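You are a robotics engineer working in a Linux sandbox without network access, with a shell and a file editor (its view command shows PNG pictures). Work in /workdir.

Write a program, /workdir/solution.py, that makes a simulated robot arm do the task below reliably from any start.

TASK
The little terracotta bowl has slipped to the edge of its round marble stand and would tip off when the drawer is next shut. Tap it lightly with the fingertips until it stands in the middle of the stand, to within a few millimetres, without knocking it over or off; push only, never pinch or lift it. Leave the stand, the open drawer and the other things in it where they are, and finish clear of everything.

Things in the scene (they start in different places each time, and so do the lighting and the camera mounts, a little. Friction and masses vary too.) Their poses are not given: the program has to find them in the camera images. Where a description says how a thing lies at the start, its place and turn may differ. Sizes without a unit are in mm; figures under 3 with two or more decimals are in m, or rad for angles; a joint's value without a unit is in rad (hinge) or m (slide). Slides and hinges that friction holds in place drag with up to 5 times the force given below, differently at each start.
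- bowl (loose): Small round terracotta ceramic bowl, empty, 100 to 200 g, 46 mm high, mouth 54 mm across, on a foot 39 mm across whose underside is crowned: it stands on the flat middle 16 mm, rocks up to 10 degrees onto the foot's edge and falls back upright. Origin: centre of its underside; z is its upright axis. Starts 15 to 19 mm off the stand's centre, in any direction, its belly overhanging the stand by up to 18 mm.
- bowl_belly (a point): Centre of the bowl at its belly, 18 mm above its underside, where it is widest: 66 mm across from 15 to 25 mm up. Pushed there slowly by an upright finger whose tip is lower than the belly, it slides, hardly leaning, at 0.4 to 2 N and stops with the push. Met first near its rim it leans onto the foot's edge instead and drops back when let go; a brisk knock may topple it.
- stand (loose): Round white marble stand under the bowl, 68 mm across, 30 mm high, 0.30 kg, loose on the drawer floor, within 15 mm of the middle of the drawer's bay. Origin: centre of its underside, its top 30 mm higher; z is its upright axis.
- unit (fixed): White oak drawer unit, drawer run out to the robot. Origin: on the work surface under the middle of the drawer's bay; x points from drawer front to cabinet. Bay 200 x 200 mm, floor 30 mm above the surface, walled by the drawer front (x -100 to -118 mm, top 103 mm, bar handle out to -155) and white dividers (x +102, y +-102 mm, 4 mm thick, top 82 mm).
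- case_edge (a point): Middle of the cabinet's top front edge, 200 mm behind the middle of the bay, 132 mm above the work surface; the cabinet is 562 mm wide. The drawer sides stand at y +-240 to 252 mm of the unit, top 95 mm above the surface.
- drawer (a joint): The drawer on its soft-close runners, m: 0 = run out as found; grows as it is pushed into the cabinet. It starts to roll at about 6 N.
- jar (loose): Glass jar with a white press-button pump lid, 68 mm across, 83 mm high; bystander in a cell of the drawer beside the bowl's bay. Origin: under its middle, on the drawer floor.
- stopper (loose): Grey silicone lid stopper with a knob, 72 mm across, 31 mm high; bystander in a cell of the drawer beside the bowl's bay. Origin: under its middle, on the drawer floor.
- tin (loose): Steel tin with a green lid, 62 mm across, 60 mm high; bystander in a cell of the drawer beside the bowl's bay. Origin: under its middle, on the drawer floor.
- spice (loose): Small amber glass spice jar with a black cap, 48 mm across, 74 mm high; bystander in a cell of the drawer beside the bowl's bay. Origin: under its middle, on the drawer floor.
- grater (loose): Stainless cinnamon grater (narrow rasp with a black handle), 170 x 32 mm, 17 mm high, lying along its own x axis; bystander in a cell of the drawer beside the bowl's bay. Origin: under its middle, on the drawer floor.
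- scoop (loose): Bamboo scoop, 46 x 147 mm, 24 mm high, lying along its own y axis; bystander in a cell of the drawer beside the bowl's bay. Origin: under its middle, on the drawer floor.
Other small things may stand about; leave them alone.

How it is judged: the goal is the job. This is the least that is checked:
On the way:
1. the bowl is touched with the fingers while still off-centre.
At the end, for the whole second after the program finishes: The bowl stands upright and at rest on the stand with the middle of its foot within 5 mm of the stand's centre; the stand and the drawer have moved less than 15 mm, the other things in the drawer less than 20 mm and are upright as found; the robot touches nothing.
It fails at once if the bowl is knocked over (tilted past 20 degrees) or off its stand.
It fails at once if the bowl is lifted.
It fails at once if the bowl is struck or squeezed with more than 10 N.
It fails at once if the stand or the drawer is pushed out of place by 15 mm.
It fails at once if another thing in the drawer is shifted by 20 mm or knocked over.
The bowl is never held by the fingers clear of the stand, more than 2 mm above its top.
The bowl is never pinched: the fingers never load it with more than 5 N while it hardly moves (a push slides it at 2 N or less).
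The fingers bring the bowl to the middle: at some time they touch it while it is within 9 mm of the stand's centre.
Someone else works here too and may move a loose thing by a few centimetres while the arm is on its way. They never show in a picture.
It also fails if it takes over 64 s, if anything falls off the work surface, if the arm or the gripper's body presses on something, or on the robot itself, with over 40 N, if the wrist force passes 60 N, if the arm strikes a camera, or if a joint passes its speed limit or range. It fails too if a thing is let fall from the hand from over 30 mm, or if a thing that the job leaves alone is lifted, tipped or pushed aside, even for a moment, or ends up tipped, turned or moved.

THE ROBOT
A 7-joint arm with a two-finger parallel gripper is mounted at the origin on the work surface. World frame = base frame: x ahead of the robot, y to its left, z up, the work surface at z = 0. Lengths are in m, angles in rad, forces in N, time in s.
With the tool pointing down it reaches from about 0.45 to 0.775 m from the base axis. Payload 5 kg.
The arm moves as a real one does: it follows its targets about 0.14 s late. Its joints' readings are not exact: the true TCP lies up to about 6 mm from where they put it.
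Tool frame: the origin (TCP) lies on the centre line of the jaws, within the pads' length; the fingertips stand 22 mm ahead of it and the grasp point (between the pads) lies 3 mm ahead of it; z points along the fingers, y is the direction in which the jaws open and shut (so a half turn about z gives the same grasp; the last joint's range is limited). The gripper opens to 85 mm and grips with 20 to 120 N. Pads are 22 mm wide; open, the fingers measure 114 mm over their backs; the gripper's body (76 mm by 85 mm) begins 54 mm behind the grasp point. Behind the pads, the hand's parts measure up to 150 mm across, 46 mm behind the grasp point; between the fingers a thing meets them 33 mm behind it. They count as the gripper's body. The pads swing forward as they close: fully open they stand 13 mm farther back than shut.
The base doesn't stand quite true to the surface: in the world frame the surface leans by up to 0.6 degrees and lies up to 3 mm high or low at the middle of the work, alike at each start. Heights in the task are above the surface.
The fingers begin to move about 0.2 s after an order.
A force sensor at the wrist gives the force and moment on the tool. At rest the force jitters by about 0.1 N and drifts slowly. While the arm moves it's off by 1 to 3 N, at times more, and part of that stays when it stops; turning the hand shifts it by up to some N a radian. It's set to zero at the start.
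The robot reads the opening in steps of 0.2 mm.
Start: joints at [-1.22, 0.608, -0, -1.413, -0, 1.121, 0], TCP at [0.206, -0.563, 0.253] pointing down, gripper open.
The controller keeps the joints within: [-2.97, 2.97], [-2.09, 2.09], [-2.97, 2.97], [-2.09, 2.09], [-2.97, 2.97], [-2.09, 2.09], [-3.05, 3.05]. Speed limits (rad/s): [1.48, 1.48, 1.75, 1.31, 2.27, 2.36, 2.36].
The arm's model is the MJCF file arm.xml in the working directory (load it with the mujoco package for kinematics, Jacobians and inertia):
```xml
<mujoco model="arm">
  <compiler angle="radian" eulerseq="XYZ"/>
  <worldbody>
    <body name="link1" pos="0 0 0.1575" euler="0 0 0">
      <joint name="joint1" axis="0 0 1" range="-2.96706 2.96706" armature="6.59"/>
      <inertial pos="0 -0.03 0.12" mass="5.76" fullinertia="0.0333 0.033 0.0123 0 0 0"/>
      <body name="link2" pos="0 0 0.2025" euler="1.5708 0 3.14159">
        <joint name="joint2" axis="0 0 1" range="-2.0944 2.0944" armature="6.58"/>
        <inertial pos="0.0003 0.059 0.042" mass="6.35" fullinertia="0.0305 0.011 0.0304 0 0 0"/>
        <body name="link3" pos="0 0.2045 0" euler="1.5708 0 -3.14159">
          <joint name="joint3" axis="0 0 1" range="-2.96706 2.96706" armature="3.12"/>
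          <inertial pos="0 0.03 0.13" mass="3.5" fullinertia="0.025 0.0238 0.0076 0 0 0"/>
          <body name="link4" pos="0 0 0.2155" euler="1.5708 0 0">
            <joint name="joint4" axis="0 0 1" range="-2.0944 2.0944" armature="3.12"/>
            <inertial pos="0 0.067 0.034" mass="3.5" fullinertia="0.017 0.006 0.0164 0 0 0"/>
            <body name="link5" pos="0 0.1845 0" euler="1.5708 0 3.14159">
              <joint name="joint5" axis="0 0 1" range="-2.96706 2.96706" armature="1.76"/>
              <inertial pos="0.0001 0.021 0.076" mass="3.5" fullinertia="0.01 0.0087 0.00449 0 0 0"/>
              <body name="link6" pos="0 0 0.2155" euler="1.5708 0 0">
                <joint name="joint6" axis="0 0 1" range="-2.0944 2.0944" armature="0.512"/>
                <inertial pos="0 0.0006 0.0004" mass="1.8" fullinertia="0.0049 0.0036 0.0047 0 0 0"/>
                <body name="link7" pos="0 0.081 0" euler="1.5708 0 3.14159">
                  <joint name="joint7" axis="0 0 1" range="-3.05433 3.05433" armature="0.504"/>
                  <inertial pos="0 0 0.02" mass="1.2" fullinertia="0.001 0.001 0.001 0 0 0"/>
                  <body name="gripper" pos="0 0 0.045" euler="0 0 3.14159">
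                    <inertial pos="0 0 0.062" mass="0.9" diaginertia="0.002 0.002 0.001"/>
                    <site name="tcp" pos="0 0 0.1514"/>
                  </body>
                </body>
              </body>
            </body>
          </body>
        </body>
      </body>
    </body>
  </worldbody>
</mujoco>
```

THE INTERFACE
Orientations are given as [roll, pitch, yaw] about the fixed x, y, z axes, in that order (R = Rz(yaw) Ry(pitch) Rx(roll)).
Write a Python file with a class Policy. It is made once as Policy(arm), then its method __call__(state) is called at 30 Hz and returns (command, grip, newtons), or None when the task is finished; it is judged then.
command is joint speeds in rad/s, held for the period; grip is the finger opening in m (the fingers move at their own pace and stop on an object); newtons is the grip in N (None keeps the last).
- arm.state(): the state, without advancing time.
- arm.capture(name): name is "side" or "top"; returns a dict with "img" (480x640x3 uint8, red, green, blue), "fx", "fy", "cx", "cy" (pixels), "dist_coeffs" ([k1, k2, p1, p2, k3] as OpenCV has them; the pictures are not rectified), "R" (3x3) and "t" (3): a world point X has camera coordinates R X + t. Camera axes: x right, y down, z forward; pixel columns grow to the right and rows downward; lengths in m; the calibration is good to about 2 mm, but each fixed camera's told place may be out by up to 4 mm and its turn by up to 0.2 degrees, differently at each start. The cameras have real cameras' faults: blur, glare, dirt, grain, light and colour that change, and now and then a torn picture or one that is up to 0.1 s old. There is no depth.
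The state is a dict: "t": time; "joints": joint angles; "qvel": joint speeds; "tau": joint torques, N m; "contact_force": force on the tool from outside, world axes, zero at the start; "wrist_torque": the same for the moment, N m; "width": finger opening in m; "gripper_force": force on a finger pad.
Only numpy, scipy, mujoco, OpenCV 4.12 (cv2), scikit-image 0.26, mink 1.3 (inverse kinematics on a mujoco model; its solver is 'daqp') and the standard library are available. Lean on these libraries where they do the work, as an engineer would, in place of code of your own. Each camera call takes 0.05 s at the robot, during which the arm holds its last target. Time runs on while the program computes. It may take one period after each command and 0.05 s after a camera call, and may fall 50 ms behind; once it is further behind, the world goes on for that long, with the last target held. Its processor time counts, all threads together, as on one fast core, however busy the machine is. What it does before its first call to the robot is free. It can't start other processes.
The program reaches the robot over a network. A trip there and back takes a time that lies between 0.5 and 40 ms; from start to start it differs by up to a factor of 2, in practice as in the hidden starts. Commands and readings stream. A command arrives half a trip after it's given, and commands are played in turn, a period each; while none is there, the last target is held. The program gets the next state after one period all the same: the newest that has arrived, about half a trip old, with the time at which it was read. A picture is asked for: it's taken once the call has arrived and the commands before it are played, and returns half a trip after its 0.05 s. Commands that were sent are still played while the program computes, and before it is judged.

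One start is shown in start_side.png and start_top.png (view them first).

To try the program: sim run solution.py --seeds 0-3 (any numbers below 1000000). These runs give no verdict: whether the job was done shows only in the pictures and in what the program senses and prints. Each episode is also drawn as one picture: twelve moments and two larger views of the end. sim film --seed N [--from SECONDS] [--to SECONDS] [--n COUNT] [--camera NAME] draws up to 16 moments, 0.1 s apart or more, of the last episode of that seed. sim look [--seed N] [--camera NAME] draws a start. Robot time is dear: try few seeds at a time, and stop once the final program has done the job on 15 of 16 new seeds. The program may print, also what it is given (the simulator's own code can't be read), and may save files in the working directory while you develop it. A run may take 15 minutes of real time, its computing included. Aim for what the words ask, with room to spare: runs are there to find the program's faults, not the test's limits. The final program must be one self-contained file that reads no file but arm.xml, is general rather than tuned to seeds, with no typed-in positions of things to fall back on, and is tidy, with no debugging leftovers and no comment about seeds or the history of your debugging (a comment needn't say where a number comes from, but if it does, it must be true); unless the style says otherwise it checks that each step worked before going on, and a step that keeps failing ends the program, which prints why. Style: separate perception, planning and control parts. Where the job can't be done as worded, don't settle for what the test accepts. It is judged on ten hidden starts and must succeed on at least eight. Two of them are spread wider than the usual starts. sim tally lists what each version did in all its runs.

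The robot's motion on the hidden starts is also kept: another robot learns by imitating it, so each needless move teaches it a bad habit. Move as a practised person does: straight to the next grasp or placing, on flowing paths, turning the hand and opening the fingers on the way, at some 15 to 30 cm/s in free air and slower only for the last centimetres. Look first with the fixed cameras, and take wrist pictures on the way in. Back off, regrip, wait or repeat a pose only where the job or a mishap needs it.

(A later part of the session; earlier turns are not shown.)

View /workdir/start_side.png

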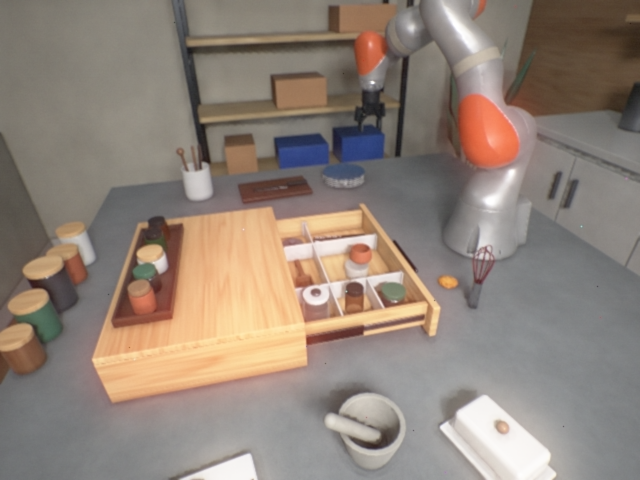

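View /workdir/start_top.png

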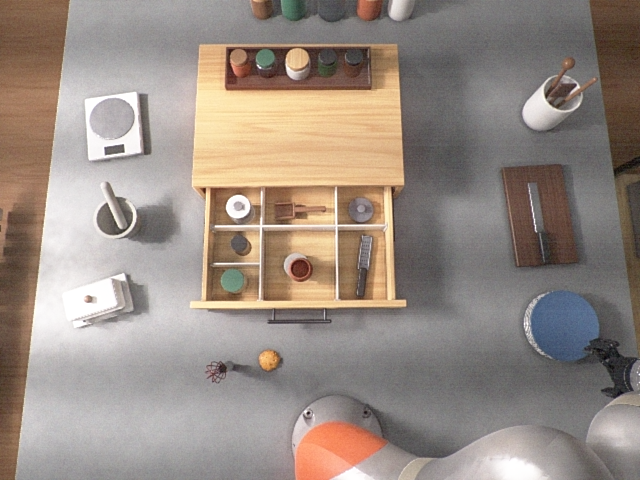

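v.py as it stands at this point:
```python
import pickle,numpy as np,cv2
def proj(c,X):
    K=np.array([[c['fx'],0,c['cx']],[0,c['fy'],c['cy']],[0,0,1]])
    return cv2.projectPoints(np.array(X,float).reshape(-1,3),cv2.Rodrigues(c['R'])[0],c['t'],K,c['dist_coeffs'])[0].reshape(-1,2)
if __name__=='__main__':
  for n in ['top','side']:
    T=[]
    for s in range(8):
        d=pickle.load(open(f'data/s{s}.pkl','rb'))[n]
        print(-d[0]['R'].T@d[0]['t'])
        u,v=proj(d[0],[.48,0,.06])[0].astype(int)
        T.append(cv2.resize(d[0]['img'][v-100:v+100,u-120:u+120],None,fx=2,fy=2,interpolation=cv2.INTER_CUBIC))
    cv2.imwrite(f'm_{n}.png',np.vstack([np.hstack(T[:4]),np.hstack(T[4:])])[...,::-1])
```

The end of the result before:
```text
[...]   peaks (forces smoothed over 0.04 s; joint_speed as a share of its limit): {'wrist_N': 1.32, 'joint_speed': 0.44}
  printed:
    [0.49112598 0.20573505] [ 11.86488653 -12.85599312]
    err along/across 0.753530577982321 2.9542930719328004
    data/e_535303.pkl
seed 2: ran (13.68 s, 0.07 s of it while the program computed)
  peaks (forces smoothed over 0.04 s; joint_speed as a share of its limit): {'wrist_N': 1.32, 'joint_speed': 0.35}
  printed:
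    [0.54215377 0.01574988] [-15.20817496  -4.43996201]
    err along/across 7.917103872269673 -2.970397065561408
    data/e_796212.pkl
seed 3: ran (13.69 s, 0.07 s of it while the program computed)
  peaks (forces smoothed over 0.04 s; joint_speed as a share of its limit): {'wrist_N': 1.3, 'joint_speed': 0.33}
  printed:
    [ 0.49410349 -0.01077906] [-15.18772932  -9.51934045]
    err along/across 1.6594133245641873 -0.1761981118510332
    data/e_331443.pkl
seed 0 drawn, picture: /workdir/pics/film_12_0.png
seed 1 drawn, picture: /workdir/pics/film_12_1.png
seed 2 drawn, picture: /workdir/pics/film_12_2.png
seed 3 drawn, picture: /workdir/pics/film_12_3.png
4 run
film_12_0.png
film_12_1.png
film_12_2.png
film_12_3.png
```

```bash
cd /workdir; i=0; for n in 315094 535303 796212 331443; do mv data/e_$n.pkl data/e$i.pkl; i=$((i+1)); done; ls data
cat > v4.py <<'E'
from v import *
R=[];P=[]
for s in range(4):
    D=pickle.load(open(f'data/e{s}.pkl','rb'));row=[]
    for tag,n,r,p in D['pics']:
        if tag=='start' or (tag,n)==('fin','side') or tag=='up':continue
        u,v=proj(r[0],[*D['b'],.11])[0].astype(int)
        row.append(cv2.resize(r[0]['img'][v-50:v+40,u-40:u+40],None,fx=4,fy=4,interpolation=cv2.INTER_CUBIC))
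    R.append(np.hstack(row))
    L=D['log'];d=D['st']-D['b'];d/=np.linalg.norm(d);n=np.array([-d[1],d[0]])
    im=np.full((350,1800,3),255,np.uint8)
    for k in range(-3,4):cv2.line(im,(0,175+50*k),(1800,175+50*k),(220,220,220))
    for y,c in[(L[:,9:11]@d,(255,0,0)),(L[:,9:11]@n,(0,160,0)),(L[:,11],(0,0,255)),(((L[:,5:7]-D['b'])@d+.044)*100,(0,0,0)),((L[:,7]-.066)*30,(200,0,200)),(L[:,14]*50,(0,200,200))]:
        cv2.polylines(im,[np.c_[L[:,0]*130,175-50*y].astype(np.int32)],False,c)
    P.append(im)
    print([(tag,(p[:3]*1e3).round(1)) for tag,n,r,p in D['pics'] if tag in('hover','low','mid')],(D['b']-d*.056)*1e3)
cv2.imwrite('m.png',np.vstack(R)[...,::-1]);cv2.imwrite('g.png',np.vstack(P)[...,::-1])
E
python v4.py
```

View /workdir/m.png

View /workdir/g.png

View /workdir/pics/film_12_2.png

```text
e0.pkl
e1.pkl
e2.pkl
e3.pkl
s0.pkl
s1.pkl
s2.pkl
s3.pkl
s4.pkl
s5.pkl
s6.pkl
s7.pkl
[('hover', array([524.1, -65.9, 125. ])), ('hover', array([524.1, -65.9, 125. ])), ('low', array([524.1, -65.9,  66. ])), ('mid', array([527.6, -85.6,  66. ]))] [524.16609386 -65.92652279]
[('hover', array([529.1, 164.5, 125. ])), ('hover', array([529.1, 164.6, 125. ])), ('low', array([529.1, 164.6,  66. ])), ('mid', array([515.6, 179.3,  66. ]))] [529.1058912  164.58257309]
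[('hover', array([488.4,   0. , 125. ])), ('hover', array([488.4,   0. , 125. ])), ('low', array([488.4,   0. ,  66. ])), ('mid', array([507.6,   5.6,  66. ]))] [4.88397809e+02 5.60496176e-02]
[('hover', array([446.6, -40.6, 125. ])), ('hover', array([446.7, -40.5, 125. ])), ('low', array([446.6, -40.5,  66. ])), ('mid', array([463.6, -29.9,  66. ]))] [446.65354592 -40.51965493]
```

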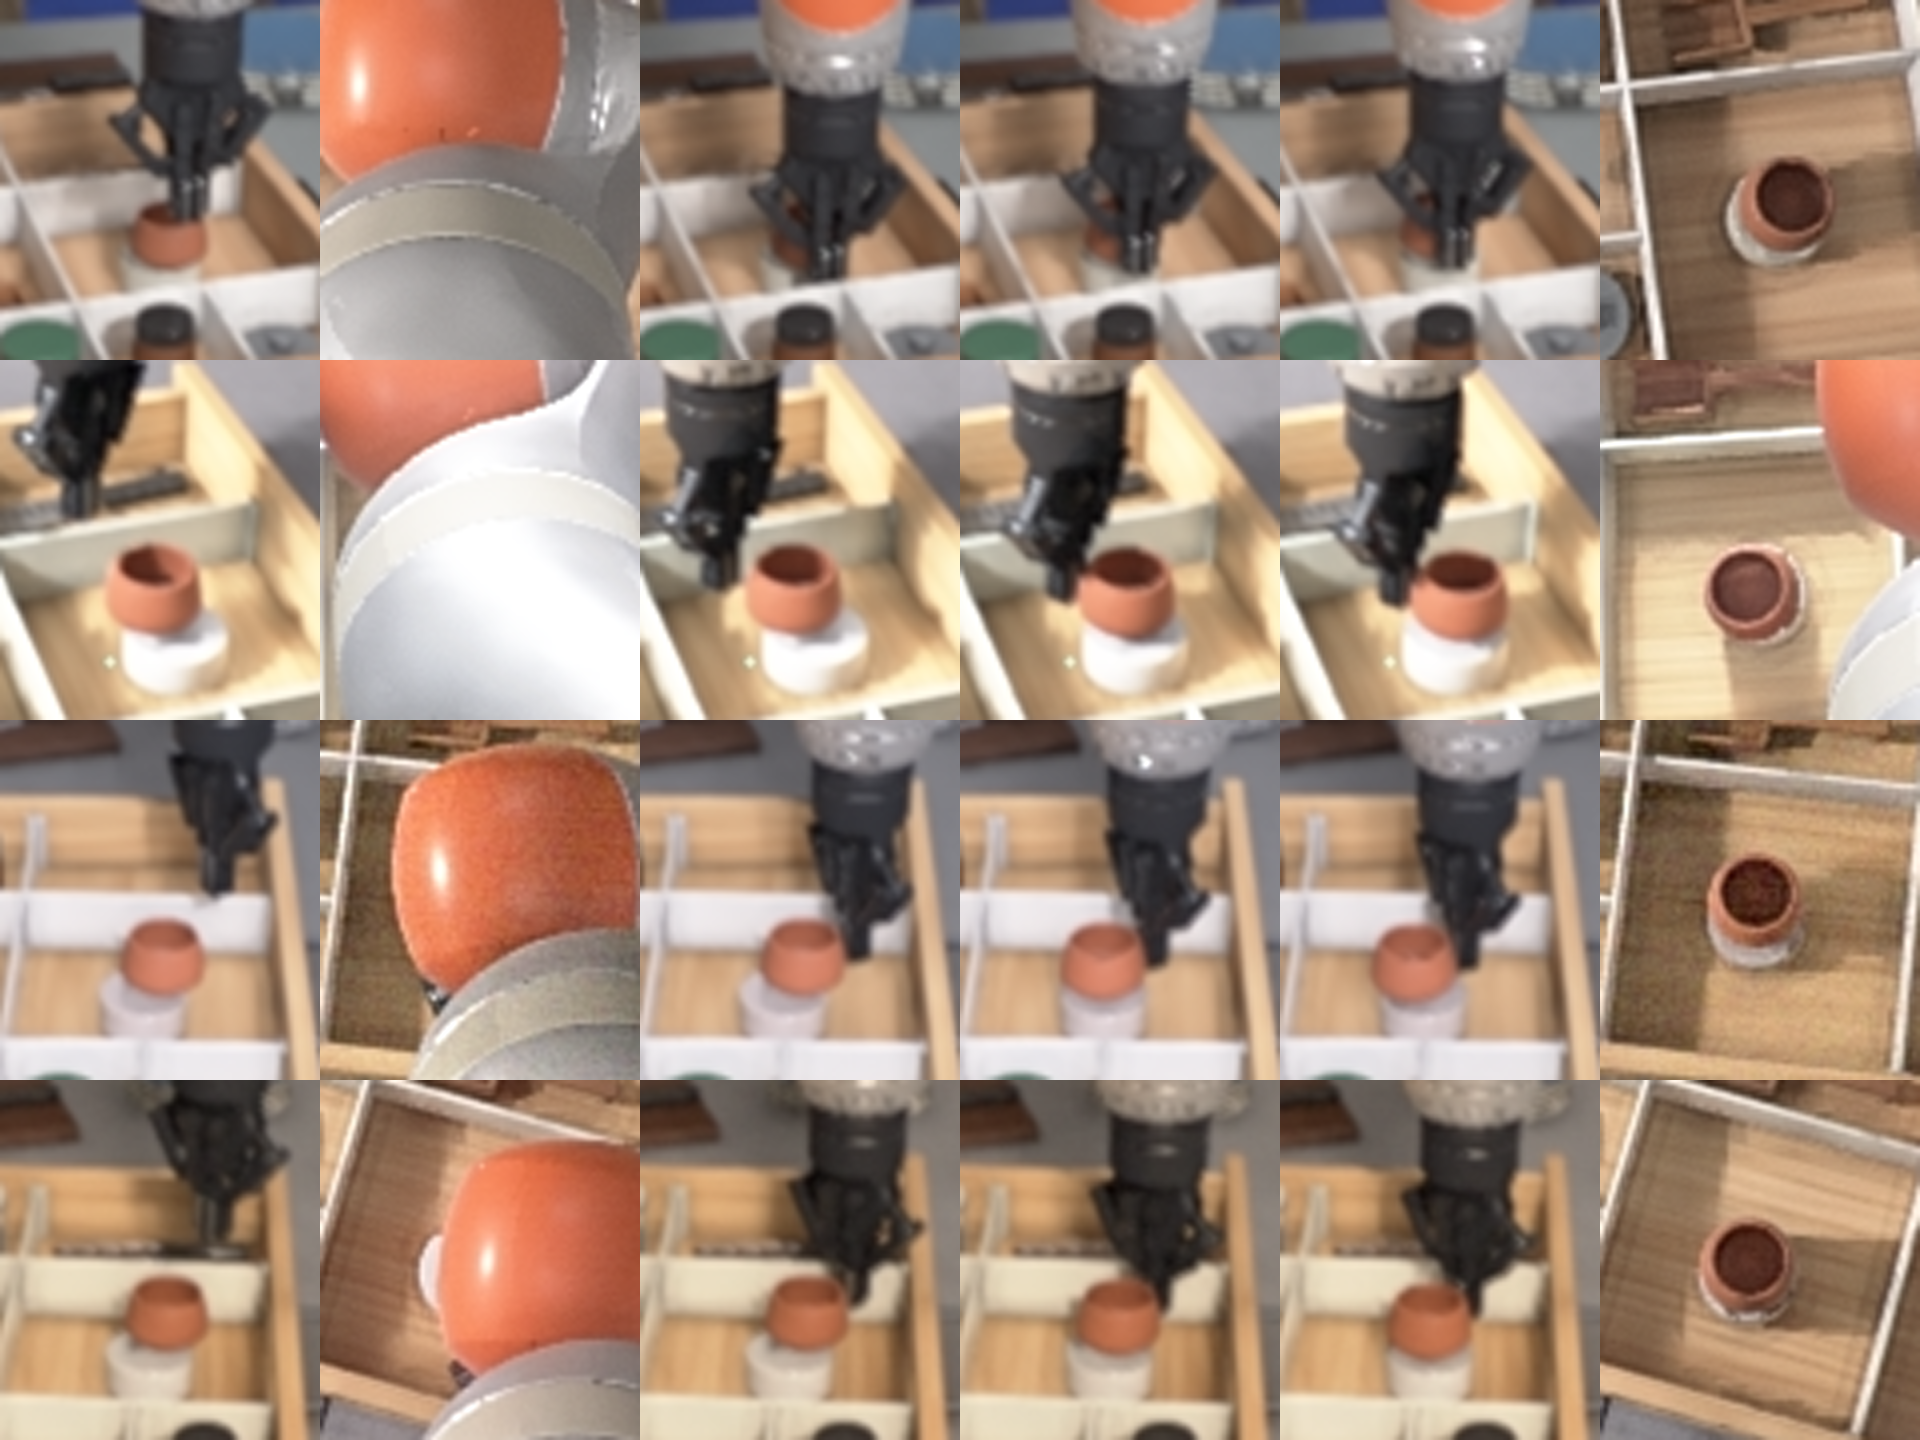

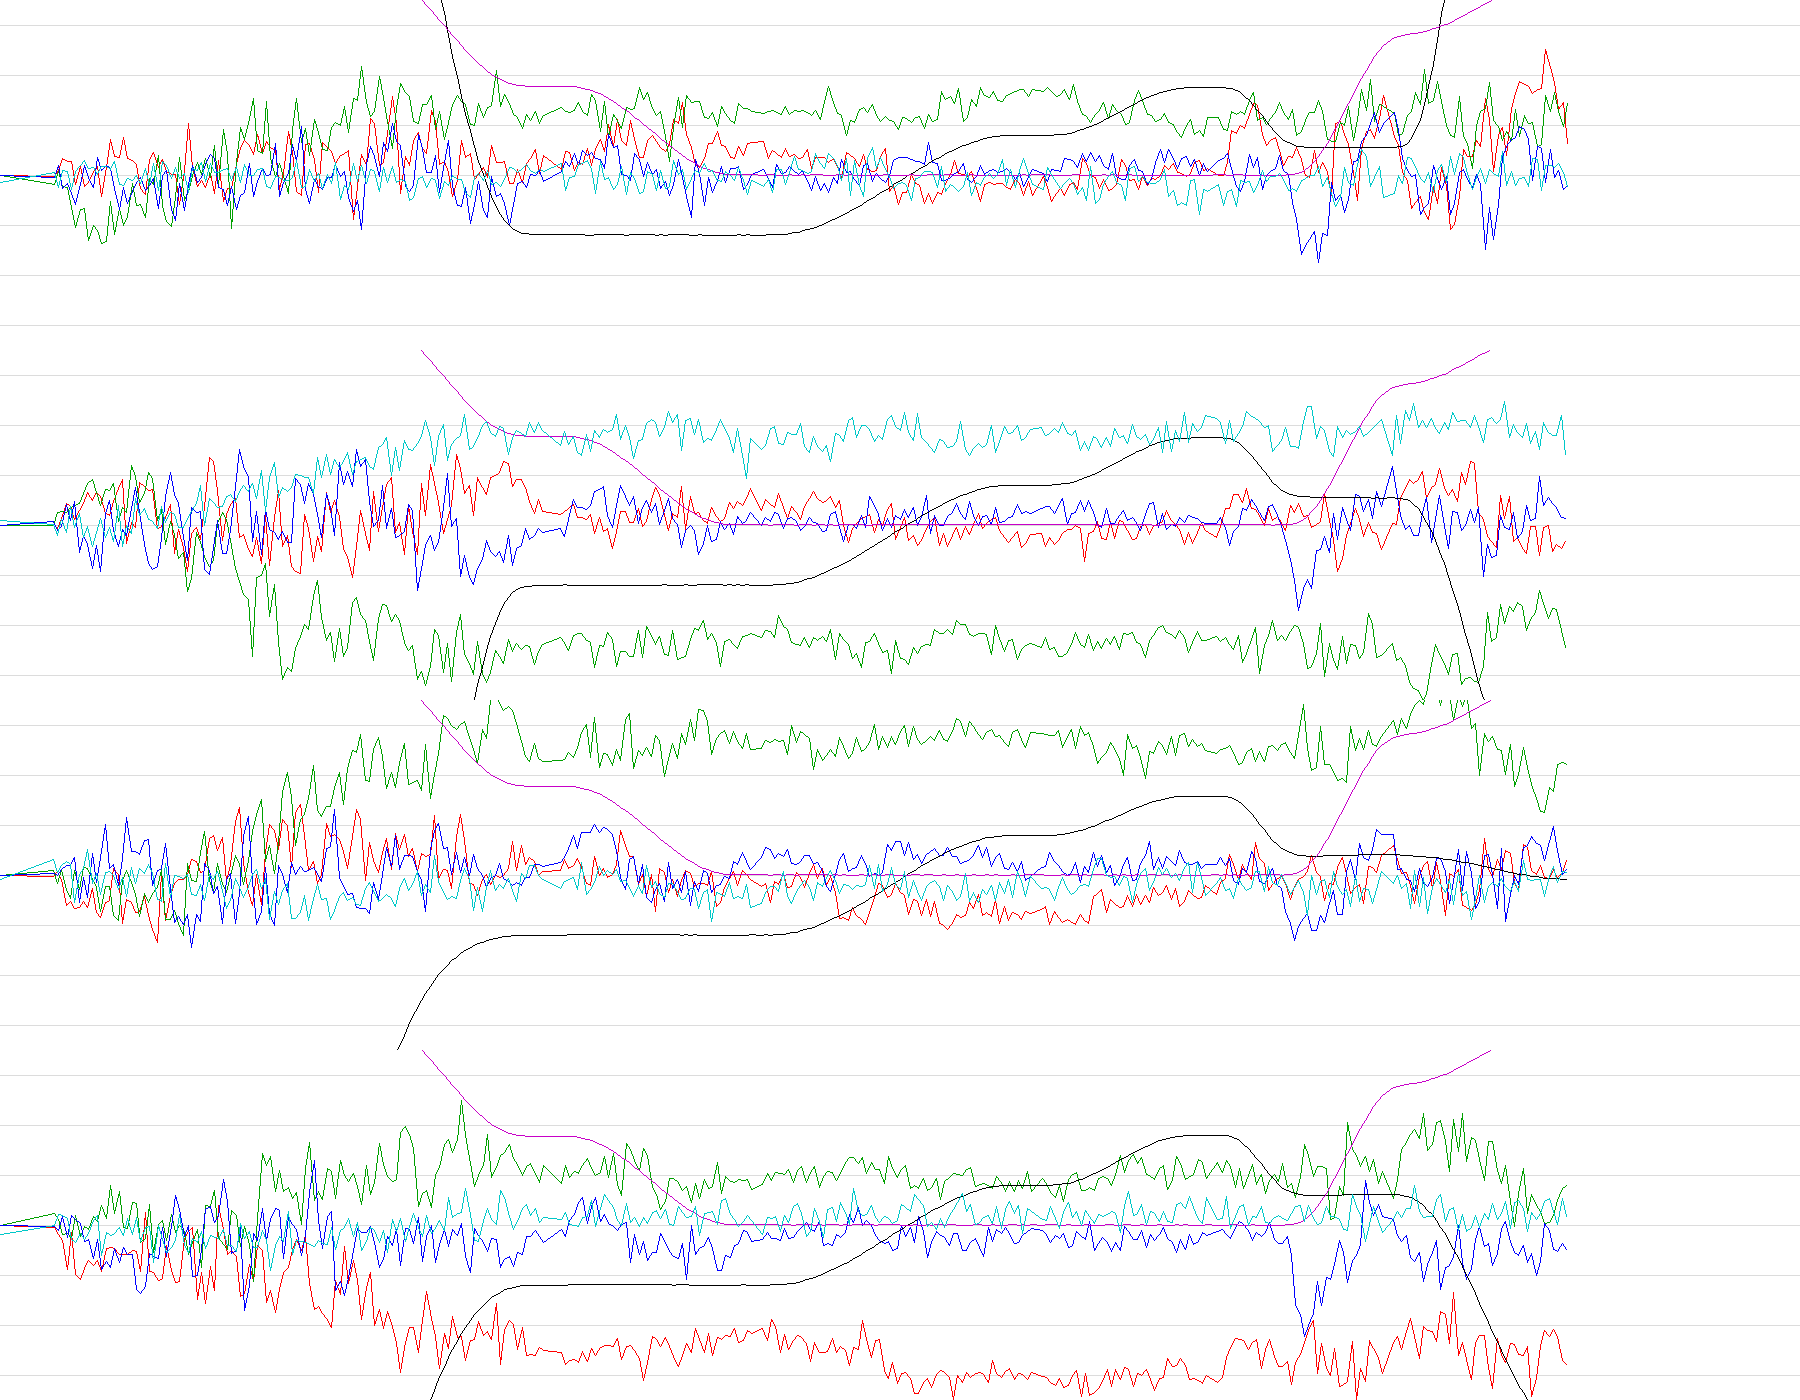

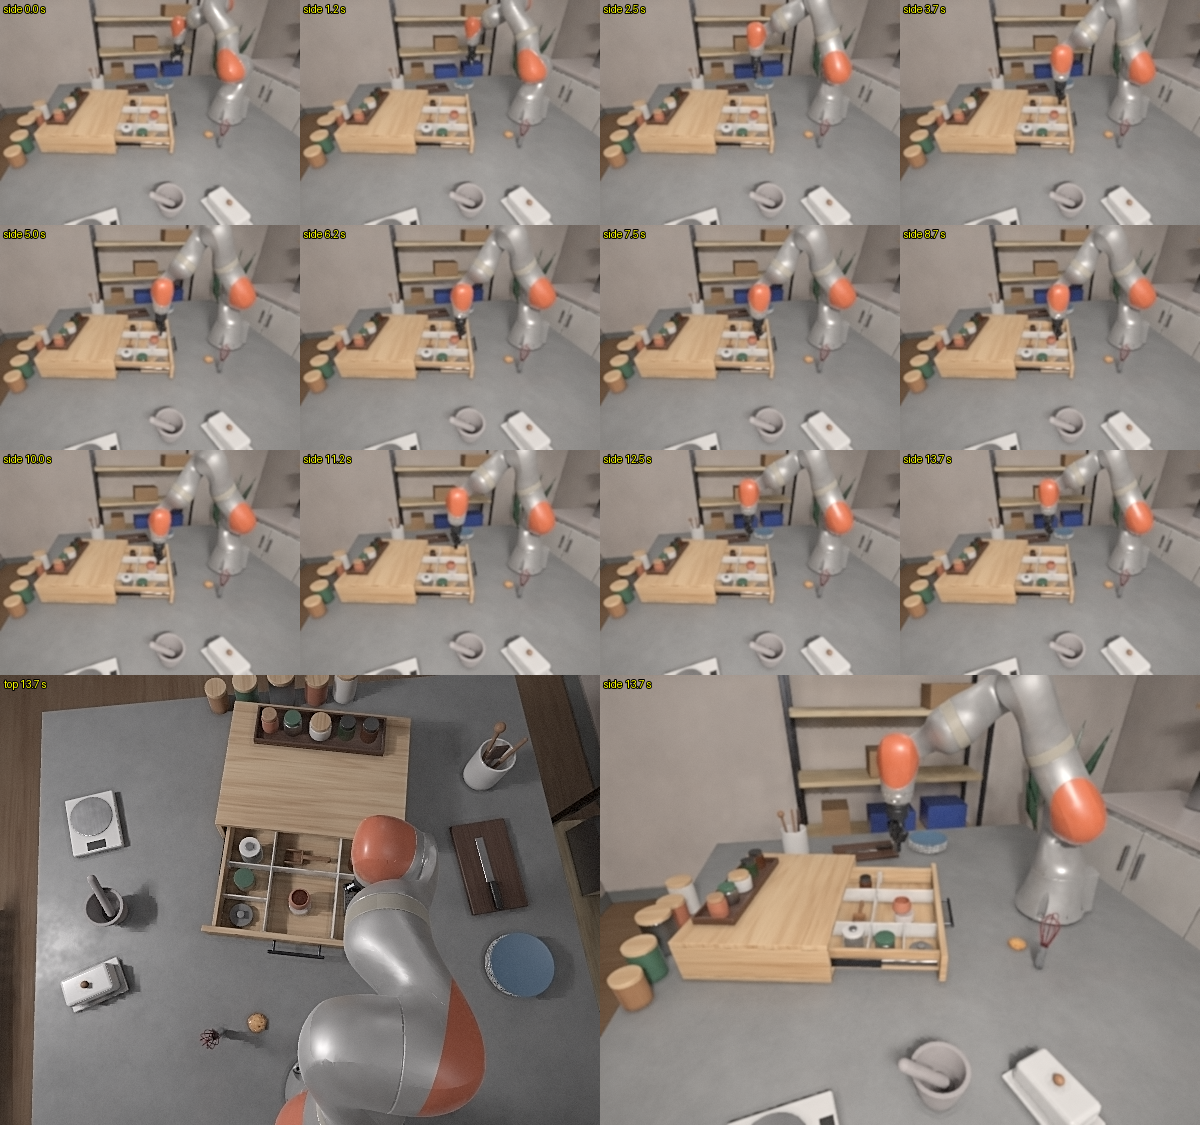

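```bash
cd /workdir; cat > solution.py <<'E'
"""Nudge the terracotta bowl to the middle of its marble stand.

Both fixed cameras measure the bowl against the stand. The two fingertips, held
half a bowl's width apart, come down behind the bowl and push its belly, which
rests against both and so cannot roll aside. The arm hides the bowl from above
meanwhile, so the side camera steers the push. The result is checked from above
once the hand has withdrawn.

Places of things are in the world frame as the top camera sees it. A hand pose is
(x, y, z, yaw) of the point between the fingertips, as the joints give it.
"""
from dataclasses import dataclass

import cv2
import mink
import mujoco
import numpy as np
from scipy.interpolate import BPoly

cv2.setNumThreads(1)

DT = 1 / 30

# Scene and hand, m.
BELLY_RADIUS = 0.033
BAY_HALF = 0.100
OPENING = 0.034
PAD_HALF_WIDTH = 0.011
FINGER_THICKNESS = 0.012
TIP_AHEAD = 0.021
SEAT = PAD_HALF_WIDTH + np.sqrt(BELLY_RADIUS**2 - (OPENING / 2)**2)  # hand to pushed bowl

# Fingertip heights, m.
PUSH_Z = 0.069  # between the stand's top and the belly
HOVER_Z = 0.125
CLEAR_Z = 0.175

STANDOFF = 0.013  # from the fingers to the bowl as they come down
TOLERANCE = 0.003
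TRAVEL_SPEED = 0.30
PUSH_SPEED = 0.016
ACCELERATION = 0.6
FORCE_LIMIT = 4.0
MAX_TRIES = 4
LAST_START = 48.0  # s; a later try could not finish in time


class Failure(Exception):
    """The job cannot go on."""


def at(xy, z=0.0):
    return np.array([xy[0], xy[1], z])


def rotation(angle):
    c, s = np.cos(angle), np.sin(angle)
    return np.array([[c, -s], [s, c]])


def heading(v):
    return np.arctan2(v[1], v[0])


def grid(reach, step):
    a = np.arange(-reach, reach + step / 2, step)
    return np.stack(np.meshgrid(a, a, indexing="ij"), -1).reshape(-1, 2)


def finger_blocks(pose, sections):
    """Corners of one block on each finger; sections are (height, half width, thickness)."""
    blocks = []
    for side in (-1, 1):
        p = np.array([(x, side * (OPENING / 2 + y), z) for z, half, thick in sections
                      for x in (-half, half) for y in (0, thick)])
        p[:, :2] = p[:, :2] @ rotation(pose[3]).T
        blocks.append(p + pose[:3])
    return blocks


PAD = [(0.0, PAD_HALF_WIDTH, FINGER_THICKNESS), (0.036, PAD_HALF_WIDTH, FINGER_THICKNESS)]
LINKAGE = [(0.033, 0.014, 0.016), (0.050, 0.019, 0.034), (0.085, 0.019, 0.050)]


# ---------------------------------------------------------------- perception

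def revolved(rings):
    a = np.linspace(0, 2 * np.pi, 48, endpoint=False)
    return np.vstack([np.c_[r * np.cos(a), r * np.sin(a), np.full_like(a, z)] for r, z in rings])


# Shapes as their edges show in the pictures: rings of (radius, height above the surface).
BOWL = revolved([(0.014, 0.062), (0.0242, 0.068), (0.0313, 0.076),
                 (0.0313, 0.085), (0.0293, 0.096), (0.0246, 0.106)])
MOUTH = revolved([(0.0233, 0.106)])
STAND = revolved([(0.029, 0.030), (0.033, 0.045), (0.034, 0.060)])


@dataclass(frozen=True)
class Cue:
    """What sets a thing off from its surroundings."""
    weights: tuple  # of log red, green and blue
    contrast: float  # step at a clear edge
    reach: float  # pixels searched on either side of an outline


RED = Cue((1, -1, 0), 0.15, 2.5)
PALE = Cue((-1, 0, 1), 0.15, 2.5)
DARK = Cue((-1, 0, 0), 0.60, 1.5)


def sample(image, uv):
    where = uv.reshape(-1, uv.shape[-2], 2).astype(np.float32)
    values = cv2.remap(image, where, None, cv2.INTER_LINEAR, borderMode=cv2.BORDER_REPLICATE)
    return values.reshape(uv.shape[:-1] + image.shape[2:])


def visibility(uv, covers):
    """0 for pixels in or next to any of the covering outlines, rising to 1 clear of them."""
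    seen = np.ones(uv.shape[:-1])
    for points, normals in covers:
        distance = (uv @ normals.T - (points * normals).sum(1)).max(-1)
        seen *= np.clip(distance - 1.0, 0, 1)
    return seen


class View:
    """One camera's picture (the median of several, against grain and tears)."""

    def __init__(self, shots):
        self.calibration = shots[0]
        self.R, self.t = np.asarray(shots[0]["R"]), np.asarray(shots[0]["t"])
        self.position = -self.R.T @ self.t
        a, b, c = (shots[i % len(shots)]["img"] for i in range(3))
        median = np.maximum(np.minimum(a, b), np.minimum(np.maximum(a, b), c))
        self.rgb = median.astype(np.float32) + 10
        self.maps = {}

    def map(self, cue):
        if cue not in self.maps:
            logs = cv2.log(cv2.GaussianBlur(self.rgb, (3, 3), 0.6))
            self.maps[cue] = cv2.transform(logs, np.float32([cue.weights]))
        return self.maps[cue]

    def project(self, points):
        c = self.calibration
        k1, k2, p1, p2, k3 = c["dist_coeffs"]
        p = points @ self.R.T + self.t
        x, y = p[..., 0] / p[..., 2], p[..., 1] / p[..., 2]
        r2 = x * x + y * y
        radial = 1 + r2 * (k1 + r2 * (k2 + r2 * k3))
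        u = x * radial + 2 * p1 * x * y + p2 * (r2 + 2 * x * x)
        v = y * radial + 2 * p2 * x * y + p1 * (r2 + 2 * y * y)
        return np.stack([c["fx"] * u + c["cx"], c["fy"] * v + c["cy"]], -1)

    def jacobian(self, point):
        """Pixels per metre of movement at a world point."""
        return (self.project(point + 1e-3 * np.eye(3)) - self.project(point)).T / 1e-3

    def outline(self, solid, count=64):
        """Evenly spaced pixels round a convex solid, and their outward normals."""
        hull = cv2.convexHull(self.project(solid).astype(np.float32))[:, 0]
        hull = np.vstack([hull, hull[:1]]).astype(float)
        arc = np.r_[0, np.cumsum(np.linalg.norm(np.diff(hull, axis=0), axis=1))]
        s = np.linspace(0, arc[-1], count, endpoint=False)
        points = np.c_[np.interp(s, arc, hull[:, 0]), np.interp(s, arc, hull[:, 1])]
        tangents = np.roll(points, -1, 0) - np.roll(points, 1, 0)
        tangents /= np.linalg.norm(tangents, axis=1, keepdims=True)
        return points, np.c_[tangents[:, 1], -tangents[:, 0]]

    def match(self, cue, solid, moves, covers=()):
        """How well the solid's outline fits (-1 to 1) after each of the level moves."""
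        points, normals = self.outline(solid)
        points = points + (moves @ self.jacobian(solid.mean(0))[:, :2].T)[:, None]
        image = self.map(cue)
        step = sample(image, points - 1.2 * normals) - sample(image, points + 1.2 * normals)
        return (np.tanh(step / cue.contrast) * visibility(points, covers)).mean(1)

    def edges(self, cue, solid, covers=()):
        """Edges near the solid's outline: pixels per level move, pixel offsets, weights."""
        points, normals = self.outline(solid)
        s = np.arange(-cue.reach, cue.reach + 0.01, 0.25)
        rgb = sample(self.rgb, points[:, None] + s[:, None] * normals[:, None])
        rgb = np.roll(rgb, 1, 0) + 2 * rgb + np.roll(rgb, -1, 0)
        profile = (rgb / rgb.mean(1, keepdims=True)) @ cue.weights
        slope = profile[:, :-4] - profile[:, 4:]
        peak = slope.max(1)
        crest = np.maximum(slope - 0.5 * peak[:, None], 0) + 1e-9
        weights = np.clip(peak / 0.05 - 0.3, 0, 1) * visibility(points, covers)
        return (normals @ self.jacobian(solid.mean(0))[:, :2],
                crest @ s[2:-2] / crest.sum(1), weights)


@dataclass
class Fix:
    """A measured place."""
    xy: np.ndarray
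    covariance: np.ndarray
    support: float  # outline points that agree with it


def fit_edges(measure, xy):
    """Robustly move xy until the edge sets that measure(xy) returns lie on their outlines."""
    for _ in range(6):
        rows, offsets, weights = (np.concatenate(part) for part in zip(*measure(xy)))
        weights = weights / (1 + (offsets / 0.5)**2)
        inverse = np.linalg.inv(rows.T @ (rows * weights[:, None]) + 1e4 * np.eye(2))
        xy = xy + inverse @ rows.T @ (weights * offsets)
    return Fix(xy, 0.5 * inverse, weights.sum())


def spot_bowl(views):
    """Rough place of the red, bowl-sized blob on which the cameras agree."""
    step = 0.003
    plane = np.stack(np.meshgrid(np.arange(0.25, 0.85, step), np.arange(-0.5, 0.5, step),
                                 [0.086], indexing="ij"), -1)[:, :, 0]
    score = 1.0
    for view in views:
        red = sample(view.map(RED), view.project(plane))
        blob = cv2.GaussianBlur(red, (0, 0), 0.016 / step) - cv2.GaussianBlur(red, (0, 0), 0.04 / step)
        score = score * np.maximum(blob, 0)
    return plane.reshape(-1, 3)[score.argmax(), :2]


def bowl_from_top(view, near):
    moves = grid(0.021, 0.0015)
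    score = view.match(RED, BOWL + at(near), moves) + view.match(DARK, MOUTH + at(near), moves)
    return fit_edges(lambda xy: [view.edges(DARK, MOUTH + at(xy))], near + moves[score.argmax()])


def bowl_from_side(view, near, reach, hand=None):
    """Find the bowl within reach of a place, leaving out what the hand overlaps."""
    covers = []
    if hand is not None:
        covers = [view.outline(b, 24) for b in finger_blocks(hand, PAD) + finger_blocks(hand, LINKAGE)]
    moves = grid(reach, 0.003)
    start = near + moves[view.match(RED, BOWL + at(near), moves, covers).argmax()]
    return fit_edges(lambda xy: [view.edges(RED, BOWL + at(xy), covers)], start)


def find_stand(sightings):
    """The stand's place relative to the bowl, from (view, bowl's place in that view) pairs."""
    parts = [(view, STAND + at(bowl), [view.outline(BOWL + at(bowl), 24)]) for view, bowl in sightings]
    moves = grid(0.027, 0.0015)
    score = sum(view.match(PALE, solid, moves, covers) for view, solid, covers in parts)
    return fit_edges(lambda xy: [view.edges(PALE, solid + at(xy), covers) for view, solid, covers in parts],
                     moves[score.argmax()])


def find_bay(top, near):
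    """Middle and turn of the bay, from the three white dividers, and how well they fit."""
    ridges = cv2.GaussianBlur(top.map(PALE), (0, 0), 1.6) - cv2.GaussianBlur(top.map(PALE), (0, 0), 4.0)
    dividers = np.vstack([np.linspace((-0.07, 0.102), (0.17, 0.102), 14),
                          np.linspace((-0.07, -0.102), (0.17, -0.102), 14),
                          np.linspace((0.102, -0.21), (0.102, 0.21), 20)])
    middle, turn = near, 0.0
    for reach, step, swing, count in ((0.048, 0.006, 1.1, 45), (0.006, 0.001, 0.05, 11)):
        middles, turns = middle + grid(reach, step), turn + np.linspace(-swing, swing, count)
        scores = []
        for angle in turns:
            points = np.insert(middles[:, None] + dividers @ rotation(angle).T, 2, 0.058, axis=2)
            scores.append(np.tanh(sample(ridges, top.project(points)) / 0.1).mean(1))
        i, j = np.unravel_index(np.argmax(scores), np.shape(scores))
        turn, middle = turns[i], middles[j]
    return middle, turn, np.max(scores)


def find_fingers(view, hand):
    """Level move that brings the hand's model onto the fingers in the picture, or None."""
    pads, linkages = finger_blocks(hand, PAD), finger_blocks(hand, LINKAGE)

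    def measure(xy):
        return [view.edges(DARK, pad + at(xy), [view.outline(b + at(xy), 24) for b in linkages + [other]])
                for pad, other in (pads, pads[::-1])]

    moves = grid(0.018, 0.002)
    score = sum(view.match(DARK, pad, moves) for pad in pads)
    fix = fit_edges(measure, moves[score.argmax()])
    return fix.xy if fix.support > 12 else None


@dataclass
class Scene:
    bowl: np.ndarray
    stand: np.ndarray
    bay: np.ndarray
    bay_turn: float
    side_shift: np.ndarray  # added to a place, gives where the side camera sees it
    top_camera: np.ndarray

    @property
    def error(self):
        return np.linalg.norm(self.bowl - self.stand)


def survey(top, side, earlier=None):
    """Measure the scene with the arm out of the way; None if the pictures do not show it."""
    near = spot_bowl((top, side))
    bowl, beside = bowl_from_top(top, near), bowl_from_side(side, near, 0.021)
    if bowl.support < 25 or beside.support < 20:
        return None
    offset = find_stand(((top, bowl.xy), (side, beside.xy)))
    stand = bowl.xy + offset.xy
    if earlier is not None:
        # A centred bowl hides most of the stand: keep its place unless it has plainly moved.
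        change = stand - earlier.stand
        if change @ np.linalg.solve(offset.covariance + 0.001**2 * np.eye(2), change) < 9:
            return Scene(bowl.xy, earlier.stand, earlier.bay, earlier.bay_turn,
                         beside.xy - bowl.xy, top.position)
    bay, turn, fit = find_bay(top, stand)
    if offset.support < 12 or fit < 0.2:
        return None
    return Scene(bowl.xy, stand, bay, turn, beside.xy - bowl.xy, top.position)


class PushTracker:
    """Estimates the hand's offset (true place less the joints' reading) from how the bowl moves.

    Each candidate offset pushes its own model of the bowl; the pictures weigh them.
    """

    def __init__(self, bowl, offset, covariance):
        spread = grid(0.014, 0.0005)
        self.offsets = offset + spread
        self.bowls = np.tile(bowl, (len(spread), 1))
        self.prior = self.log_likelihood(spread, covariance)
        self.evidence = np.zeros(len(spread))

    @staticmethod
    def log_likelihood(errors, covariance):
        """Heavy-tailed, so that one bad picture cannot decide."""
        return -4 * np.log1p((errors @ np.linalg.inv(covariance) * errors).sum(1) / 6)

    def advance(self, hand):
        axes = rotation(hand[3])
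        local = (self.bowls - self.offsets - hand[:2]) @ axes
        half = np.array([PAD_HALF_WIDTH, FINGER_THICKNESS / 2])
        for side in (-1, 1):
            middle = np.array([0, side * (OPENING + FINGER_THICKNESS) / 2])
            away = local - np.clip(local, middle - half, middle + half)
            distance = np.linalg.norm(away, axis=1, keepdims=True) + 1e-9
            local += away / distance * np.maximum(BELLY_RADIUS - distance, 0)
        self.bowls = local @ axes.T + self.offsets + hand[:2]

    def observe(self, bowl, covariance):
        fresh = self.log_likelihood(self.bowls - bowl, covariance + 0.0005**2 * np.eye(2))
        self.evidence = 0.7 * self.evidence + fresh

    def estimate(self):
        """The hand's offset and the bowl's place."""
        score = self.prior + self.evidence
        weights = np.exp(score - score.max())
        weights /= weights.sum()
        return weights @ self.offsets, weights @ self.bowls


# ------------------------------------------------------------------ planning

@dataclass
class Push:
    direction: np.ndarray
    yaw: float
    entry: np.ndarray  # where the hand comes down
    goal: np.ndarray  # where the hand is with the bowl centred
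    room: float  # from the fingers to the bay's walls at the entry


def wall_room(scene, xy, yaw):
    corners = np.vstack(finger_blocks(np.r_[xy, 0, yaw], PAD))[:, :2]
    return BAY_HALF - np.abs((corners - scene.bay) @ rotation(scene.bay_turn)).max()


def plan_push(scene):
    """Push along the line to the stand's middle, sharing scarce room between bowl and wall."""
    line = heading(scene.stand - scene.bowl)
    neutral = heading(scene.bowl)
    yaw = neutral + (line - neutral + np.pi / 2) % np.pi - np.pi / 2
    options = []
    for skew in np.linspace(-0.2, 0.2, 9):
        direction = rotation(line + skew)[:, 0]
        for standoff in np.linspace(0.003, STANDOFF, 11):
            entry = scene.bowl - (SEAT + standoff) * direction
            room = wall_room(scene, entry, yaw + skew)
            merit = min(standoff, room - 0.003) - 0.008 * abs(skew)
            options.append((merit, Push(direction, yaw + skew, entry, scene.stand - SEAT * direction, room)))
    return max(options, key=lambda option: option[0])[1]


def timed_curve(poses, speed):
    """Poses, one a period, on the Bezier curve of these poses, bent round the robot's base."""
    polar = np.array([[np.hypot(p[0], p[1]), heading(p), p[2], p[3]] for p in poses])
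    r, angle, z, yaw = BPoly(polar[:, None], [0, 1])(np.linspace(0, 1, 400)).T
    curve = np.c_[r * np.cos(angle), r * np.sin(angle), z, yaw]
    arc = np.r_[0, np.cumsum(np.linalg.norm(np.diff(curve, axis=0) * [1, 1, 1, 0.16], axis=1))]
    speed = min(speed, np.sqrt(arc[-1] * ACCELERATION)) + 1e-6
    ramp = speed / ACCELERATION
    duration = arc[-1] / speed + ramp
    count = int(np.ceil(duration / DT))
    t = (np.arange(count) + 0.5) * duration / count
    travelled = np.cumsum(np.sin(np.pi / 2 * np.minimum(np.minimum(t, duration - t) / ramp, 1))**2)
    s = travelled / travelled[-1] * arc[-1]
    return np.stack([np.interp(s, arc, column) for column in curve.T], 1)


def approach_path(start, hover):
    return timed_curve([start, np.r_[hover[:2], max(start[2], CLEAR_Z), hover[3]], hover], TRAVEL_SPEED)


def clearing_swing(skeleton, scene):
    """Least turn about the base that takes the arm out of the top camera's view of the bowl."""
    sight = at(scene.stand, PUSH_Z) - scene.top_camera
    sight /= np.linalg.norm(sight)
    for swing in sorted(np.linspace(-0.7, 0.7, 57), key=abs):
        points = np.c_[skeleton[:, :2] @ rotation(swing).T, skeleton[:, 2]]
        if np.linalg.norm(np.cross(points - scene.top_camera, sight), axis=1).min() > 0.125:
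            break
    return swing


def withdrawal_path(start, back_to, swing):
    """Back off the bowl, up out of the bay and aside, in one sweep."""
    back = timed_curve([start, np.r_[back_to, start[2:]]], 0.04) - start
    above = np.r_[start[:2], CLEAR_Z, start[3]]
    aside = np.r_[rotation(swing) @ start[:2], CLEAR_Z, start[3] + swing]
    path = np.vstack([np.tile(start, (len(back) // 2, 1)),
                      timed_curve([start, above, above, aside], 0.25)])
    return path + back[np.minimum(np.arange(len(path)), len(back) - 1)]


def push_velocity(remaining, direction):
    """Slow down towards the goal, and take out sideways error early, while the bowl can follow."""
    along = remaining @ direction
    across = remaining - along * direction
    slope = across / max(0.4 * along, np.linalg.norm(across) / 0.7, 1e-4)
    return np.clip(2.5 * along, 0.006, PUSH_SPEED) * (direction + slope)


# ------------------------------------------------------------------- control

class Hand:
    """Turns poses of the upright hand into joint speed commands."""

    def __init__(self):
        model = mujoco.MjModel.from_xml_path("arm.xml")
        self.commanded = mink.Configuration(model)
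        self.measured = mink.Configuration(model)
        self.tool = mink.FrameTask("tcp", "site", position_cost=1.0, orientation_cost=0.05)
        self.elbow = mink.PostureTask(model, cost=0.02 * np.eye(7)[2])
        self.elbow.set_target(np.zeros(7))
        speeds = (1.48, 1.48, 1.75, 1.31, 2.27, 2.36, 2.36)
        self.limits = [mink.ConfigurationLimit(model, min_distance_from_limits=0.02),
                       mink.VelocityLimit(model, {f"joint{i + 1}": 0.85 * v for i, v in enumerate(speeds)})]
        self.target = None

    def start(self, joints):
        self.commanded.update(joints)
        self.target = self.pose(joints)

    def pose(self, joints):
        self.measured.update(joints)
        frame = self.measured.get_transform_frame_to_world("tcp", "site")
        axes = frame.rotation().as_matrix()
        return np.r_[frame.translation() + TIP_AHEAD * axes[:, 2], heading(axes[:, 0])]

    def skeleton(self):
        """Points along the arm, from its base to the fingertips."""
        joints = np.vstack([self.commanded.data.xpos, self.target[:3]])
        return np.linspace(joints[:-1], joints[1:], 5).reshape(-1, 3)

    def command(self, pose):
        self.target = np.array(pose)
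        self.tool.set_target(mink.SE3.from_rotation_and_translation(
            mink.SO3.from_rpy_radians(np.pi, 0, pose[3]), pose[:3] + [0, 0, TIP_AHEAD]))
        before = self.commanded.q
        speeds = mink.solve_ik(self.commanded, [self.tool, self.elbow], DT, "daqp", 1e-8, limits=self.limits)
        self.commanded.update(before + speeds * DT)
        return speeds, OPENING, 20.0


class Policy:
    def __init__(self, arm):
        self.arm = arm
        self.hand = Hand()
        self.state = None
        self.offset = np.zeros(2)  # the hand's true place less the joints' reading
        self.offset_covariance = 0.004**2 * np.eye(2)
        self.seen_shift = np.zeros(2)  # the same, as the side camera sees it
        self.steps = self.job()

    def __call__(self, state):
        self.state = state
        try:
            return next(self.steps, None)
        except Failure as failure:
            print(f"Stopped: {failure}")
            return None

    def job(self):
        self.hand.start(self.state["joints"])
        scene = self.look()
        for _ in range(MAX_TRIES):
            push = plan_push(scene)
            if push.room < 0.002:
                raise Failure("no room for the fingers between the bowl and the bay's wall")
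            trouble = yield from self.attempt(scene, push)
            yield from self.withdraw(scene, push)
            scene = self.look(scene)
            if scene.error <= TOLERANCE:
                print(f"Done: the bowl stands {scene.error * 1e3:.1f} mm from the stand's middle.")
                return
            print(f"The bowl is {scene.error * 1e3:.1f} mm off: {trouble or 'the push missed'}.")
            if self.state["t"] > LAST_START:
                break
        raise Failure("the bowl is still off centre after repeated tries")

    def attempt(self, scene, push):
        """Approach, come down and push; returns what went wrong, if anything."""
        for pose in approach_path(self.hand.target, np.r_[push.entry - self.offset, HOVER_Z, push.yaw]):
            yield self.hand.command(pose)
        view, hand = self.glance()
        self.sight_fingers(view, hand, scene)
        bowl = self.sight_bowl(view, hand, scene, scene.bowl, 0.03)
        if bowl is None or np.linalg.norm(bowl.xy - scene.bowl) > 0.006:
            return "it was no longer where it was first seen"
        if not (yield from self.descend(push)):
            return "the fingers met something on the way down"
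        return (yield from self.push(scene, push))

    def look(self, earlier=None):
        for _ in range(3):
            top, side = (View([self.arm.capture(name) for _ in range(3)]) for name in ("top", "side"))
            scene = survey(top, side, earlier)
            if scene is not None:
                return scene
        raise Failure("the cameras do not show the bowl upright on its stand")

    def glance(self):
        """One side picture, and the hand's pose when it was taken."""
        view = View([self.arm.capture("side")])
        return view, self.hand.pose((self.state["joints"] + self.arm.state()["joints"]) / 2)

    def sight_fingers(self, view, hand, scene):
        """Correct the hand's offset across the side camera's line of sight."""
        shift = find_fingers(view, hand)
        self.seen_shift = self.offset + scene.side_shift if shift is None else shift
        if shift is not None:
            across = rotation(heading(hand[:3] - view.position))[:, 1]
            spread = self.offset_covariance @ across
            gain = spread / (across @ spread + 0.0012**2)
            self.offset = self.offset + gain * (across @ (shift - scene.side_shift - self.offset))
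            self.offset_covariance = self.offset_covariance - np.outer(gain, spread)

    def sight_bowl(self, view, hand, scene, near, reach):
        fix = bowl_from_side(view, near + scene.side_shift, reach, hand + np.r_[self.seen_shift, 0, 0])
        fix.xy = fix.xy - scene.side_shift
        return fix if fix.support > 4 else None

    def load(self, baseline):
        return np.linalg.norm(self.state["contact_force"] - baseline)

    def descend(self, push):
        """Lower the fingertips behind the bowl; False if they meet something."""
        low = np.r_[push.entry - self.offset, PUSH_Z, push.yaw]
        over = np.r_[low[:2], HOVER_Z - 0.005, push.yaw]
        speed = np.interp(push.room, (0.006, 0.014), (0.025, 0.08))
        baseline = self.arm.state()["contact_force"]
        for pose in timed_curve([self.hand.target, over, over, low], speed):
            yield self.hand.command(pose)
            if self.load(baseline) > FORCE_LIMIT:
                yield self.hand.command(np.r_[pose[:2], self.hand.pose(self.state["joints"])[2] + 0.003, pose[3]])
                return False
        return True

    def push(self, scene, push):
        """Push the bowl to the middle, steered by side pictures; returns what went wrong, if anything."""
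        tracker = PushTracker(scene.bowl, self.offset, self.offset_covariance)
        baseline = self.state["contact_force"]
        velocity = np.zeros(2)
        misses = 0
        for tick in range(1, int(6 / DT)):
            remaining = push.goal - self.offset - self.hand.target[:2]
            if remaining @ push.direction < 0.0002:
                self.offset_covariance = 0.002**2 * np.eye(2)
                for _ in range(4):  # the arm trails its target
                    yield self.hand.command(self.hand.target)
                return None
            velocity += 0.4 * (push_velocity(remaining, push.direction) - velocity)
            yield self.hand.command(self.hand.target + np.r_[velocity * DT, 0, 0])
            if self.load(baseline) > FORCE_LIMIT:
                return "the push met too much resistance"
            tracker.advance(self.hand.pose(self.state["joints"]))
            if tick > 7 and tick % 7 == 0:
                view, hand = self.glance()
                tracker.advance(hand)
                bowl = self.sight_bowl(view, hand, scene, tracker.estimate()[1], 0.003)
                misses = misses + 1 if bowl is None else 0
                if bowl is not None:
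                    tracker.observe(bowl.xy, bowl.covariance)
                    self.offset = tracker.estimate()[0]
        return "the push did not reach its goal"

    def withdraw(self, scene, push):
        start = self.hand.target
        gained = (start[:2] + self.offset - push.entry) @ push.direction
        back_to = start[:2] - np.clip(gained, 0.0005, 0.008) * push.direction
        for pose in withdrawal_path(start, back_to, clearing_swing(self.hand.skeleton(), scene)):
            yield self.hand.command(pose)
E
cat > dbg_tail.py <<'E'

import pickle as _pk
_P=Policy
class _Arm:
    def __init__(s,a): s.a=a;s.pics=[]
    def state(s): return s.a.state()
    def capture(s,n):
        r=s.a.capture(n);s.pics.append((n,r));return r
class Policy(_P):
    def __init__(s,arm):
        super().__init__(_Arm(arm));s.ev=[];s.log=[]
    def __call__(s,st):
        c=super().__call__(st)
        s.log.append(np.r_[st['t'],s.hand.target,s.hand.pose(st['joints']),st['contact_force'],st['width'],s.offset,st['joints']])
        if c is None:
            n='/workdir/data/r_%d.pkl'%int(abs(s.arm.pics[0][1]['t'][0])*1e8)
            _pk.dump(dict(ev=s.ev,log=np.array(s.log),pics=s.arm.pics),open(n,'wb'));print(n)
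        return c
    def look(s,e=None):
        r=super().look(e);s.ev.append(('look',len(s.arm.pics),dict(vars(r))));print('look',(r.bowl*1e3).round(1),'off',((r.bowl-r.stand)*1e3).round(1),'stand-bay',((r.stand-r.bay)*1e3).round(1),'turn %.2f'%r.bay_turn);return r
    def sight_bowl(s,view,hand,scene,near,reach):
        r=super().sight_bowl(view,hand,scene,near,reach);s.ev.append(('bowl',len(s.arm.pics)-1,dict(hand=hand,near=near,fix=r and dict(vars(r)),seen=s.seen_shift,offset=s.offset)));return r
    def withdraw(s,scene,push):
        s.ev.append(('end',0,dict(vars(push),hand=s.hand.target,offset=s.offset)));print('room %.1f'%(push.room*1e3),'offset',(s.offset*1e3).round(1))
        yield from super().withdraw(scene,push)
E
cat > go.sh <<'E'
cat solution.py dbg_tail.py > dbg.py
sim run dbg.py --seeds $1 > out.txt
awk '/^seed .*:/{s=$2; sub(":","",s)} /data\/r_/{system("mv "$1" data/r"s".pkl")}' out.txt
grep -v -e data/r_ -e printed: -e drawn out.txt | sed 's/peaks (.*limit)//'; grep drawn out.txt | tail -1
E
python -c "
import solution as S,numpy as np
h=S.Hand();h.start(np.array([-1.22,.608,0,-1.413,0,1.121,0]));print(h.target)"; bash go.sh 0-2; bash go.sh 7
```

```text
[ 0.2061649  -0.56339966  0.23227135 -1.21999758]
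seed 0: ran (10.64 s, 0.11 s of it while the program computed)
  : {'wrist_N': 2.5, 'joint_speed': 0.35}
    look [ 533.9 -121.1] off [-3.  17.3] stand-bay [1. 9.] turn 0.10
    room 12.8 offset [5.5 0.7]
    Stopped: the cameras do not show the bowl upright on its stand
seed 1: ran (10.53 s, 0.12 s of it while the program computed)
  : {'wrist_N': 2.5, 'joint_speed': 0.35}
    look [491.1 205.7] off [ 10.9 -12.6] stand-bay [-7. -5.] turn 0.03
    room 15.9 offset [3.1 4.8]
    look [480.3 218.5] off [0.  0.2] stand-bay [-7. -5.] turn 0.03
    Done: the bowl stands 0.2 mm from the stand's middle.
seed 2: ran (9.92 s, 0.17 s of it while the program computed)
  : {'wrist_N': 2.63, 'joint_speed': 0.36}
    look [542.2  15.8] off [-15.3  -4.3] stand-bay [-2.  4.] turn -0.22
    room 14.6 offset [ 7.5 -2. ]
    look [557.9  20.4] off [0.5 0.3] stand-bay [-2.  4.] turn -0.22
    Done: the bowl stands 0.6 mm from the stand's middle.
3 run
seed 2 drawn, picture: /workdir/pics/film_15_2.png
seed 7: ran (10.57 s)
  : {'wrist_N': 2.85, 'joint_speed': 0.36}
    look [498.8 176.7] off [-6.8 17.5] stand-bay [-10.   4.] turn 0.03
    room 12.4 offset [ 1.4 -0.3]
    look [504.8 157.4] off [-0.7 -1.8] stand-bay [-10.   4.] turn 0.03
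    Done: the bowl stands 1.9 mm from the stand's middle.
1 run
seed 7 drawn, picture: /workdir/pics/film_16_7.png
```

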